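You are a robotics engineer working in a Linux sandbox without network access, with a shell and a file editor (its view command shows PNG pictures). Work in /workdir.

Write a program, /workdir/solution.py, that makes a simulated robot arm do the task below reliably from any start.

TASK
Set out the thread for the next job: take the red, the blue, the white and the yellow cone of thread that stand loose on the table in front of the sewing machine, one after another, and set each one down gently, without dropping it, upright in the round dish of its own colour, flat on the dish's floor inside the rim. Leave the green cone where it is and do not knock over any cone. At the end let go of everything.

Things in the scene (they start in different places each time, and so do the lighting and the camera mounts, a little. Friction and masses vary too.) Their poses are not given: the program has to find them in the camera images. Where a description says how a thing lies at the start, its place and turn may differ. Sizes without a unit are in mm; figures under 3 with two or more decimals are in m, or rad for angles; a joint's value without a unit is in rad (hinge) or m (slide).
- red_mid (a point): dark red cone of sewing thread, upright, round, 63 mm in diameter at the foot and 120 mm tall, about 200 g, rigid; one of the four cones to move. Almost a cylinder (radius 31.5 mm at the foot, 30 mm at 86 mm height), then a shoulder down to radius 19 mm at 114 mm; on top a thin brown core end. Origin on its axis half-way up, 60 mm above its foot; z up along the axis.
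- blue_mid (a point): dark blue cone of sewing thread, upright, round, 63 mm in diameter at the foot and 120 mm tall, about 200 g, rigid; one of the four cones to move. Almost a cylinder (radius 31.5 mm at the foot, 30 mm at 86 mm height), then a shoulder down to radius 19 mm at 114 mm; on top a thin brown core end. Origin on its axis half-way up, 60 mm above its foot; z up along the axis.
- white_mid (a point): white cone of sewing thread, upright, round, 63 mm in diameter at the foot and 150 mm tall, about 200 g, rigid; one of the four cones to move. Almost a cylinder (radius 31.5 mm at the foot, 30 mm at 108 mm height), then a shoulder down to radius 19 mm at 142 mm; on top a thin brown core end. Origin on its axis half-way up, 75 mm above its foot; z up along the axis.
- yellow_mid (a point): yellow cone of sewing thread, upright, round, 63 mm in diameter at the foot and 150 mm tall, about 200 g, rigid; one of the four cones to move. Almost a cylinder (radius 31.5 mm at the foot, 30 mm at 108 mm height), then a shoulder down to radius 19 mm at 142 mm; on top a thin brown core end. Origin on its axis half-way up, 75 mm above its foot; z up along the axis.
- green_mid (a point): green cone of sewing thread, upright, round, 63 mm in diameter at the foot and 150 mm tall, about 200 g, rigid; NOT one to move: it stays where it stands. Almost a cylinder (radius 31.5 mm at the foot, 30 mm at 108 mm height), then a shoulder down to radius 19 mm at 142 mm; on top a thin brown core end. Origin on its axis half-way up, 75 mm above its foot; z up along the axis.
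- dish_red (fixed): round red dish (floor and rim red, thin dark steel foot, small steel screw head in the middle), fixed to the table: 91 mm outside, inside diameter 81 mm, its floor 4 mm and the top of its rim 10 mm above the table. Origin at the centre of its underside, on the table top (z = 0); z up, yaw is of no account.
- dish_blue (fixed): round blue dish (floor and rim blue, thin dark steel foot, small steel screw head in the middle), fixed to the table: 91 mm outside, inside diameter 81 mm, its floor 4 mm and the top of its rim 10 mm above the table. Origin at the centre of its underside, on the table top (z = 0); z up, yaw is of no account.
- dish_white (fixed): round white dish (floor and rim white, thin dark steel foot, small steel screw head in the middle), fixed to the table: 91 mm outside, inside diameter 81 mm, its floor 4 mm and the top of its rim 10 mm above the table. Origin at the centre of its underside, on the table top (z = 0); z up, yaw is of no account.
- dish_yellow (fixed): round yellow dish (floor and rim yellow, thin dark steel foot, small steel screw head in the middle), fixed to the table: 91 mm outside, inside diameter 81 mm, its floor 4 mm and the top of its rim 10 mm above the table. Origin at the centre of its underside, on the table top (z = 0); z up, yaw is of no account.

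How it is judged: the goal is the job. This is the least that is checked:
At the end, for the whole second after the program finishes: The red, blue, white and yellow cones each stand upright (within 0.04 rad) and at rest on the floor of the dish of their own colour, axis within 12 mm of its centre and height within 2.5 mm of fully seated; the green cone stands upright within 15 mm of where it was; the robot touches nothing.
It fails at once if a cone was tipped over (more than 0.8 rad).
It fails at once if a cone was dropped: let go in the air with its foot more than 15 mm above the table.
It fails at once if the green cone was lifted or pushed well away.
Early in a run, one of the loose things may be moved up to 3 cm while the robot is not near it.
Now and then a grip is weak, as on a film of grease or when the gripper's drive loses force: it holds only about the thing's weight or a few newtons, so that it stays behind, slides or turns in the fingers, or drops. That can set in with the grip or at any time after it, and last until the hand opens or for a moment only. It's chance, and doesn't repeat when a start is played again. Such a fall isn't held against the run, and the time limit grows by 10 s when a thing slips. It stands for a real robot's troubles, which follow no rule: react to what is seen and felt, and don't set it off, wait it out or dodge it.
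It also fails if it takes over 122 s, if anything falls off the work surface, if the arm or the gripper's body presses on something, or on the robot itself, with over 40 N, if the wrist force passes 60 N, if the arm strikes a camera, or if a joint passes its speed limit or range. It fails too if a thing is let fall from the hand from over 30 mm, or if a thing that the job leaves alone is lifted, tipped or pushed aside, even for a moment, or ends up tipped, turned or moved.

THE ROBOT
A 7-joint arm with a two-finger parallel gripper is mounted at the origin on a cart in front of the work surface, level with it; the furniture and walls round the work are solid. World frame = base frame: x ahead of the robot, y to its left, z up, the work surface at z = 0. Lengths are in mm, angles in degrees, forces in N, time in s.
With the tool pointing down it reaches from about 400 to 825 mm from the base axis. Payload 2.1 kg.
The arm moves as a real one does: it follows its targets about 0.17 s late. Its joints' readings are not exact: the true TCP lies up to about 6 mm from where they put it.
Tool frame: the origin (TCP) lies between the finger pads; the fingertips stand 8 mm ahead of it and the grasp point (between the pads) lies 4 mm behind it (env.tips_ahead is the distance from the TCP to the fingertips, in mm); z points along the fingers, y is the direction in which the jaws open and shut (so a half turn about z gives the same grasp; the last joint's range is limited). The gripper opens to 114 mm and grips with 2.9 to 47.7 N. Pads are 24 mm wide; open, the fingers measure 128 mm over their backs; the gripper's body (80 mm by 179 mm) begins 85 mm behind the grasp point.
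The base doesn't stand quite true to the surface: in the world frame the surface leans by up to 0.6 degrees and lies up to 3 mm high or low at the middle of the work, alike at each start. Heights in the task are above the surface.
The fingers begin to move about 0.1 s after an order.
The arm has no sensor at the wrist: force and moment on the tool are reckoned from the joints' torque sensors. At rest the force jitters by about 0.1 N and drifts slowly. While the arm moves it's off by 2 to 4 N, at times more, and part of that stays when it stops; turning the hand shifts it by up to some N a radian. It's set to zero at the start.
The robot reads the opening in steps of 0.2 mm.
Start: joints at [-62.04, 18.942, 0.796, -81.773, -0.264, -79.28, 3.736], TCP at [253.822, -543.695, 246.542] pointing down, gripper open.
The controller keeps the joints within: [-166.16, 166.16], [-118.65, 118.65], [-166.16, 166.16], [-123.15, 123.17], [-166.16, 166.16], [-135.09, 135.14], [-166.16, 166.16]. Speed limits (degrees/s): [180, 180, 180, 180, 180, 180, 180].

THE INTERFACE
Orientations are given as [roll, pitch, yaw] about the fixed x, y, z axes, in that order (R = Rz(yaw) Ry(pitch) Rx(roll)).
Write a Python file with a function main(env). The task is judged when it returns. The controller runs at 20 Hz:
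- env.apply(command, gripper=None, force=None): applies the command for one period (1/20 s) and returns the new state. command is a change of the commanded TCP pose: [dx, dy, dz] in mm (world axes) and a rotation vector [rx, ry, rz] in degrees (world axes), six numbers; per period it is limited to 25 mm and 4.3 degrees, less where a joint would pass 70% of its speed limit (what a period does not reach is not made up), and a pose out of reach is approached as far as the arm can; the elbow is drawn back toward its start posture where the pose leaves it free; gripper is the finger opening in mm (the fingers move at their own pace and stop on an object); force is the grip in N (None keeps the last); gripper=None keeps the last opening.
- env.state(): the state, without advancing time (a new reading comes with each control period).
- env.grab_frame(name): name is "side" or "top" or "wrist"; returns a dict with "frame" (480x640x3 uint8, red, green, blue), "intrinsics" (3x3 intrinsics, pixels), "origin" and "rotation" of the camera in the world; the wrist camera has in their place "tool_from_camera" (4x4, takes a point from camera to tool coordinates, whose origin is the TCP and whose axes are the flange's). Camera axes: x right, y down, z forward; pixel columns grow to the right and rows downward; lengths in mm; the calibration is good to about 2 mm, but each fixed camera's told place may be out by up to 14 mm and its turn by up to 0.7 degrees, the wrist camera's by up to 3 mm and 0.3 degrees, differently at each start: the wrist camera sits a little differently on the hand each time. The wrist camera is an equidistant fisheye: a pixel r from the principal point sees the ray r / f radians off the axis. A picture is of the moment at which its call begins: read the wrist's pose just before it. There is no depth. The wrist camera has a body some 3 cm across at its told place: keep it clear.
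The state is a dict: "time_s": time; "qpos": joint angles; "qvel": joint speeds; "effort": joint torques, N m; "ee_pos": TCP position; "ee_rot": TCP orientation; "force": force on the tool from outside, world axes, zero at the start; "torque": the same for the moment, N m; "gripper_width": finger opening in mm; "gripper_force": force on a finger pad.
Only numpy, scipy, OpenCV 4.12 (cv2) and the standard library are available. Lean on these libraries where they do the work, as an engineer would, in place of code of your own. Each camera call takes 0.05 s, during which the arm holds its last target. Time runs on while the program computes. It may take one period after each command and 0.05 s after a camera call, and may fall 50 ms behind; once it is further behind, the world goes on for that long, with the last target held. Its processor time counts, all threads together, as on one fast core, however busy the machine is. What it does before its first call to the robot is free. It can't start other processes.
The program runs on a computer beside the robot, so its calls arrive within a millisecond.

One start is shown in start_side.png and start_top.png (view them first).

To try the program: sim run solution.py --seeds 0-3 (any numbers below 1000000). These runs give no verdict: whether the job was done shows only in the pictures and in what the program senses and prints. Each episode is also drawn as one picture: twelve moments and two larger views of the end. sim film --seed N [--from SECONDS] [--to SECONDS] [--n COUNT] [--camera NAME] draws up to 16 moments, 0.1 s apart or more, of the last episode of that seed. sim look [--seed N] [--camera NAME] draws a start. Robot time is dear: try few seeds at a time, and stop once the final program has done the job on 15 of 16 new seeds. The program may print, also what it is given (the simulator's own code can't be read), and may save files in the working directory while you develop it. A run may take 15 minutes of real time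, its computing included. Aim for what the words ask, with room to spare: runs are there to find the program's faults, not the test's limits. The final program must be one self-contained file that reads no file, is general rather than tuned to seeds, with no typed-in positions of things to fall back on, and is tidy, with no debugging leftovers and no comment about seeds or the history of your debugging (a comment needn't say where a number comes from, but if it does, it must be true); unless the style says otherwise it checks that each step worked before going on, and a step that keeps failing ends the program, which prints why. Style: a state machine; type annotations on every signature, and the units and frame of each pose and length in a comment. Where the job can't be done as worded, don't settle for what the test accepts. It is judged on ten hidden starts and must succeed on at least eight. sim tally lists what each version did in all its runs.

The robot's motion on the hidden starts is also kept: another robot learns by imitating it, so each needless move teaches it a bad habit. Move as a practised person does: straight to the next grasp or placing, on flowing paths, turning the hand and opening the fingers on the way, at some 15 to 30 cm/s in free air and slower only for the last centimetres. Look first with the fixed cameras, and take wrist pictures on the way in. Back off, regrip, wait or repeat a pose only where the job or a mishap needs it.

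View /workdir/start_side.png

View /workdir/start_top.png

```bash
cd /workdir; ls -la; sim --help; sim run --help; nproc; python3 -c "import cv2,scipy;print(cv2.__version__,scipy.__version__)"
```

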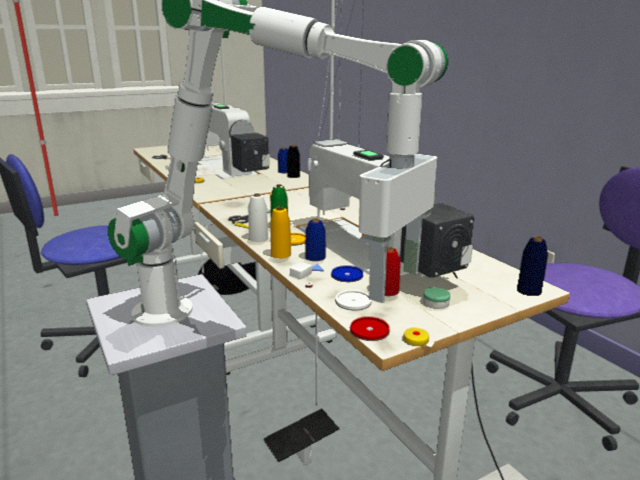

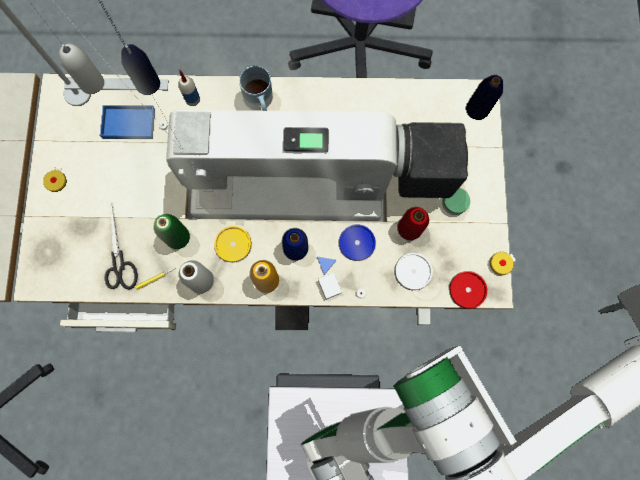

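```text
total 960
drwxr-xr-x  3 agent agent   4096 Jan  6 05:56 .
drwxr-xr-x 23 root  root    4096 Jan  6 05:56 ..
drwxr-xr-x  2 agent agent   4096 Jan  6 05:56 pics
-rw-r--r--  1 agent agent 506797 Jan  1  1970 start_side.png
-rw-r--r--  1 agent agent 460183 Jan  1  1970 start_top.png
usage: sim [-h] {run,look,film,tally} ...

positional arguments:
  {run,look,film,tally}

options:
  -h, --help            show this help message and exit
usage: sim run [-h] [--seeds SEEDS] [--film] program

positional arguments:
  program

options:
  -h, --help     show this help message and exit
  --seeds SEEDS
  --film
4
4.12.0 1.16.1
```

```bash
cd /workdir; sim look --help; sim film --help; for s in 0 1 2 3 4 5; do sim look --seed $s --camera top; done; sim look --seed 0 --camera wrist; ls pics; sim tally
```

```text
usage: sim look [-h] [--seed SEED] [--camera CAMERA]

options:
  -h, --help       show this help message and exit
  --seed SEED
  --camera CAMERA
usage: sim film [-h] [--seed SEED] [--from START] [--to STOP] [--n N]
                [--camera CAMERA]

options:
  -h, --help       show this help message and exit
  --seed SEED
  --from START
  --to STOP
  --n N
  --camera CAMERA
picture: /workdir/pics/look_1.png
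picture: /workdir/pics/look_2.png
picture: /workdir/pics/look_3.png
picture: /workdir/pics/look_4.png
picture: /workdir/pics/look_5.png
picture: /workdir/pics/look_6.png
picture: /workdir/pics/look_7.png
look_1.png
look_2.png
look_3.png
look_4.png
look_5.png
look_6.png
look_7.png
no runs yet
```

```bash
cd /workdir; python3 -c "
import cv2,numpy as np
I=[cv2.imread(f'pics/look_{i}.png') for i in range(1,7)]
print(I[0].shape)
cv2.imwrite('m.png',np.vstack([np.hstack(I[i:i+2]) for i in (0,2,4)]))"
```

View /workdir/m.png

View /workdir/pics/look_7.png

```text
(480, 640, 3)
```

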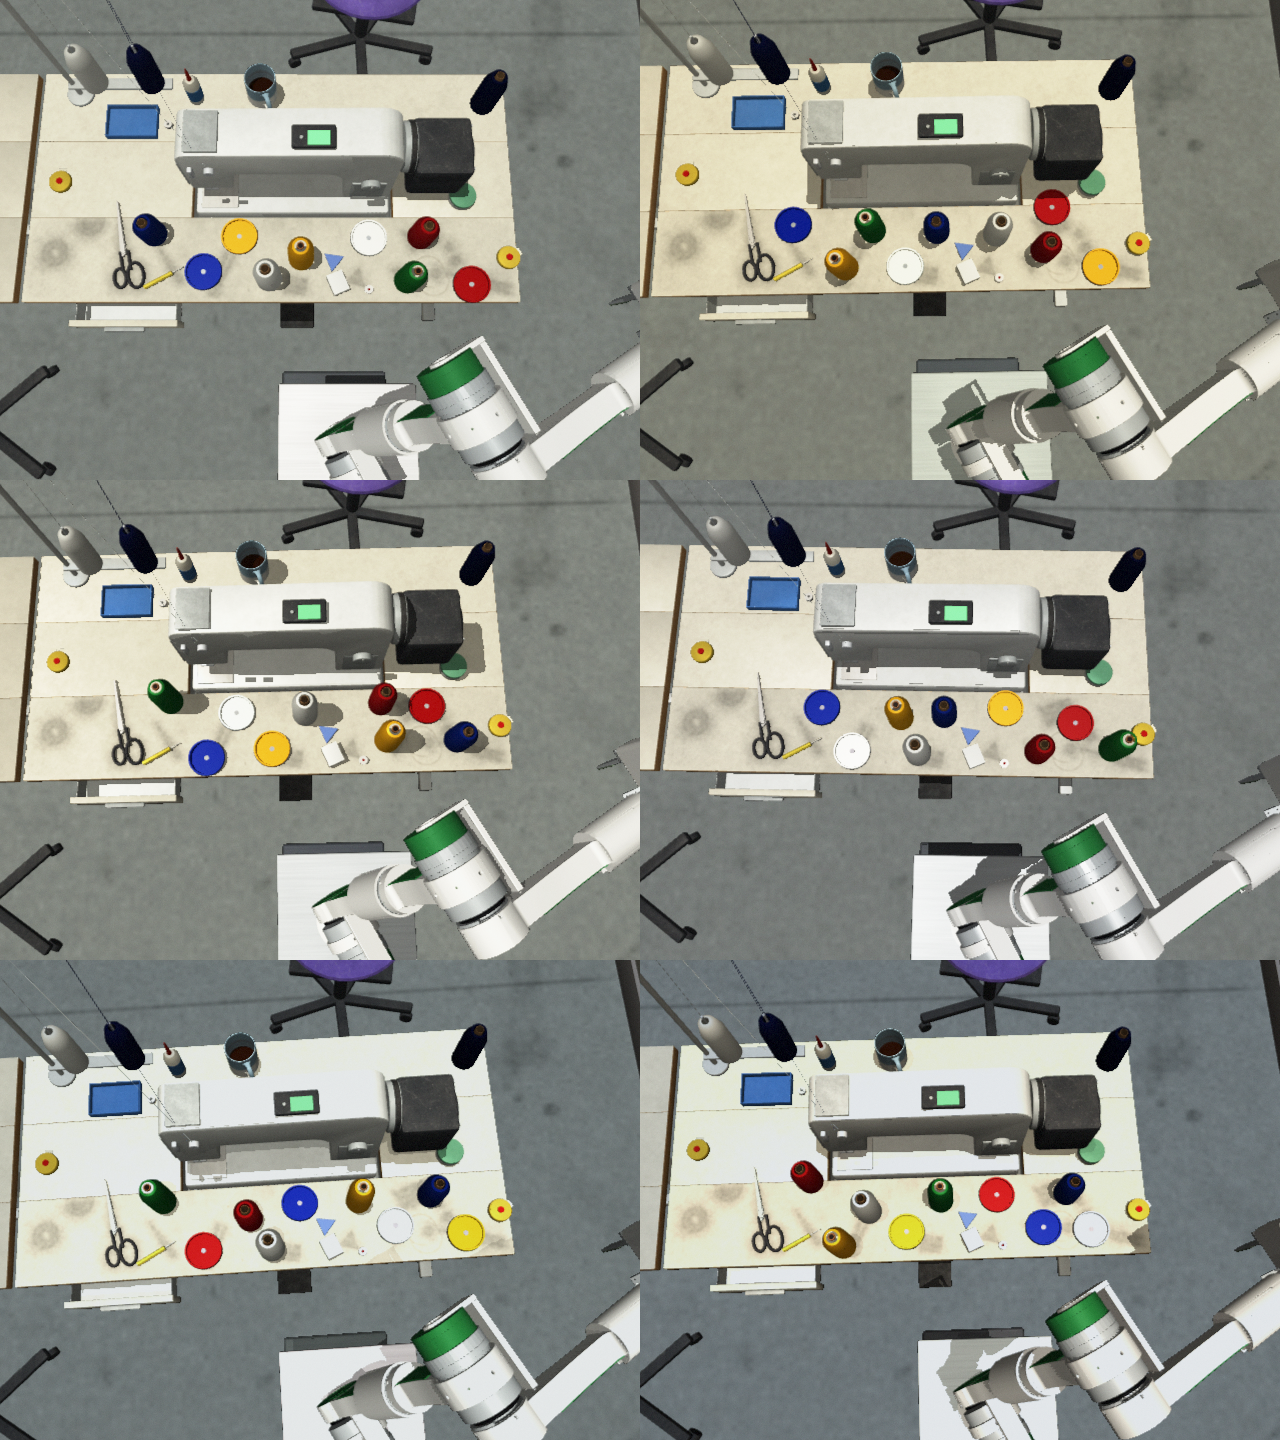

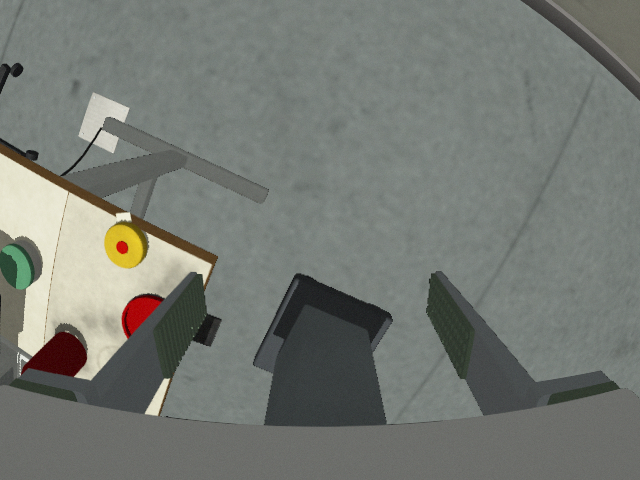

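```bash
cd /workdir; mkdir -p d; cat > dump.py <<'E'
import numpy as np, pickle, time
def main(env):
    s=env.state()
    F={n:env.grab_frame(n) for n in ('top','side','wrist')}
    np.set_printoptions(precision=3,suppress=True)
    print(s, env.tips_ahead, [a for a in dir(env) if not a.startswith('_')])
    for n in F: print(n,{k:np.array(v) for k,v in F[n].items() if k!='frame'})
    pickle.dump((s,F),open('d/start_%d.pkl'%(int(abs(F['top']['origin'][0])*1000)),'wb'))
E
sim run dump.py --seeds 0-3; ls d pics
```

```text
seed 0: ran (1.45 s)
  peaks (forces smoothed over 0.04 s; joint_speed as a share of its limit): {'wrist_N': 0.06, 'joint_speed': 0.0}
  printed:
    {'time_s': 0.0, 'qpos': array([-61.985,  18.942,   0.991, -82.018,  -0.259, -79.277,   3.824]), 'qvel': array([-0.017, -0.104, -0.188,  0.034,  0.106,  0.297,  0.045]), 'effort': array([ -0.003, -24.044,  -0.953,  10.059,  -0.599,  -0.27 ,   0.026]), 'ee_pos': array([ 255.327, -541.273,  244.534]), 'ee_rot': array([-179.948,    0.238,  -64.823]), 'force': array([0., 0., 0.]), 'torque': array([-0.002, -0.001, -0.003]), 'gripper_force': 0.0, 'gripper_width': 113.62799999999999} 8.0 ['Unreachable', 'apply', 'grab_frame', 'state', 'tips_ahead']
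    top {'intrinsics': array([[564.089,   0.   , 307.74 ],
           [  0.   , 564.089, 237.726],
           [  0.   ,   0.   ,   1.   ]]), 'origin': array([ 201.589,   93.912, 1358.039]), 'rotation': array([-167.413,   -0.043,  -90.563])}
    side {'intrinsics': array([[518.724,   0.   , 319.012],
           [  0.   , 518.724, 236.763],
           [  0.   ,   0.   ,   1.   ]]), 'origin': array([ -222.167, -1115.888,   588.032]), 'rotation': array([-110.81 ,    1.413,  -30.716])}
    wrist {'intrinsics': array([[392.246,   0.   , 324.135],
           [  0.   , 392.246, 231.561],
           [  0.   ,   0.   ,   1.   ]]), 'tool_from_camera': array([[   0.001,   -0.963,   -0.27 ,   80.319],
           [   1.   ,    0.001,    0.   ,    5.207],
           [  -0.   ,   -0.27 ,    0.963, -171.254],
           [   0.   ,    0.   ,    0.   ,    1.   ]])}
seed 1: ran (1.45 s)
  peaks (forces smoothed over 0.04 s; joint_speed as a share of its limit): {'wrist_N': 0.06, 'joint_speed': 0.0}
  printed:
    {'time_s': 0.0, 'qpos': array([-61.985,  18.943,   0.99 , -82.019,  -0.259, -79.275,   3.823]), 'qvel': array([ 0.015, -0.021,  0.239,  0.227,  0.134,  0.127,  0.109]), 'effort': array([ -0.001, -24.031,  -0.947,  10.075,  -0.588,  -0.265,   0.026]), 'ee_pos': array([ 255.329, -541.277,  244.524]), 'ee_rot': array([-179.948,    0.238,  -64.822]), 'force': array([0., 0., 0.]), 'torque': array([ 0.003, -0.006,  0.002]), 'gripper_force': 0.0, 'gripper_width': 113.62799999999999} 8.0 ['Unreachable', 'apply', 'grab_frame', 'state', 'tips_ahead']
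    top {'intrinsics': array([[564.089,   0.   , 307.74 ],
           [  0.   , 564.089, 237.726],
           [  0.   ,   0.   ,   1.   ]]), 'origin': array([ 191.514,   86.237, 1347.166]), 'rotation': array([-168.774,    0.108,  -91.07 ])}
    side {'intrinsics': array([[518.724,   0.   , 319.012],
           [  0.   , 518.724, 236.763],
           [  0.   ,   0.   ,   1.   ]]), 'origin': array([ -204.458, -1111.72 ,   612.265]), 'rotation': array([-112.698,    0.456,  -30.345])}
    wrist {'intrinsics': array([[392.246,   0.   , 324.135],
           [  0.   , 392.246, 231.561],
           [  0.   ,   0.   ,   1.   ]]), 'tool_from_camera': array([[   0.001,   -0.963,   -0.27 ,   80.319],
           [   1.   ,    0.001,    0.   ,    5.208],
           [  -0.   ,   -0.27 ,    0.963, -171.254],
           [   0.   ,    0.   ,    0.   ,    1.   ]])}
seed 2: ran (1.45 s)
  peaks (forces smoothed over 0.04 s; joint_speed as a share of its limit): {'wrist_N': 0.06, 'joint_speed': 0.0}
  printed:
    {'time_s': 0.0, 'qpos': array([-61.984,  18.943,   0.99 , -82.018,  -0.259, -79.275,   3.823]), 'qvel': array([ 0.345,  0.068,  0.131, -0.129,  0.106,  0.013,  0.04 ]), 'effort': array([ -0.003, -24.043,  -0.966,  10.059,  -0.596,  -0.269,   0.012]), 'ee_pos': array([ 255.341, -541.28 ,  244.528]), 'ee_rot': array([-179.949,    0.237,  -64.821]), 'force': array([0., 0., 0.]), 'torque': array([ 0.001,  0.003, -0.002]), 'gripper_force': 0.0, 'gripper_width': 113.62799999999999} 8.0 ['Unreachable', 'apply', 'grab_frame', 'state', 'tips_ahead']
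    top {'intrinsics': array([[564.089,   0.   , 307.74 ],
           [  0.   , 564.089, 237.726],
           [  0.   ,   0.   ,   1.   ]]), 'origin': array([ 184.648,   74.9  , 1384.949]), 'rotation': array([-167.496,    0.57 ,  -91.478])}
    side {'intrinsics': array([[518.724,   0.   , 319.012],
           [  0.   , 518.724, 236.763],
           [  0.   ,   0.   ,   1.   ]]), 'origin': array([ -197.152, -1111.846,   608.797]), 'rotation': array([-110.295,    0.695,  -29.855])}
    wrist {'intrinsics': array([[392.246,   0.   , 324.135],
           [  0.   , 392.246, 231.561],
           [  0.   ,   0.   ,   1.   ]]), 'tool_from_camera': array([[   0.001,   -0.963,   -0.27 ,   80.318],
           [   1.   ,    0.001,    0.   ,    5.21 ],
           [  -0.   ,   -0.27 ,    0.963, -171.256],
           [   0.   ,    0.   ,    0.   ,    1.   ]])}
seed 3: ran (1.45 s)
  peaks (forces smoothed over 0.04 s; joint_speed as a share of its limit): {'wrist_N': 0.06, 'joint_speed': 0.0}
  printed:
    {'time_s': 0.0, 'qpos': array([-61.985,  18.942,   0.99 , -82.018,  -0.258, -79.276,   3.823]), 'qvel': array([ 0.229,  0.112, -0.047, -0.077, -0.002, -0.178,  0.01 ]), 'effort': array([  0.01 , -24.038,  -0.96 ,  10.047,  -0.596,  -0.262,   0.029]), 'ee_pos': array([ 255.334, -541.275,  244.528]), 'ee_rot': array([-179.947,    0.238,  -64.822]), 'force': array([0., 0., 0.]), 'torque': array([-0.002, -0.002, -0.004]), 'gripper_force': 0.0, 'gripper_width': 113.62799999999999} 8.0 ['Unreachable', 'apply', 'grab_frame', 'state', 'tips_ahead']
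    top {'intrinsics': array([[564.089,   0.   , 307.74 ],
           [  0.   , 564.089, 237.726],
           [  0.   ,   0.   ,   1.   ]]), 'origin': array([ 198.994,   74.969, 1378.236]), 'rotation': array([-168.394,   -0.333,  -88.907])}
    side {'intrinsics': array([[518.724,   0.   , 319.012],
           [  0.   , 518.724, 236.763],
           [  0.   ,   0.   ,   1.   ]]), 'origin': array([ -222.807, -1110.731,   606.787]), 'rotation': array([-111.814,   -2.13 ,  -29.786])}
    wrist {'intrinsics': array([[392.246,   0.   , 324.135],
           [  0.   , 392.246, 231.561],
           [  0.   ,   0.   ,   1.   ]]), 'tool_from_camera': array([[   0.001,   -0.963,   -0.27 ,   80.318],
           [   1.   ,    0.001,    0.   ,    5.208],
           [  -0.   ,   -0.27 ,    0.963, -171.254],
           [   0.   ,    0.   ,    0.   ,    1.   ]])}
4 run
d:
start_184647.pkl
start_191514.pkl
start_198994.pkl
start_201588.pkl

pics:
look_1.png
look_2.png
look_3.png
look_4.png
look_5.png
look_6.png
look_7.png
```

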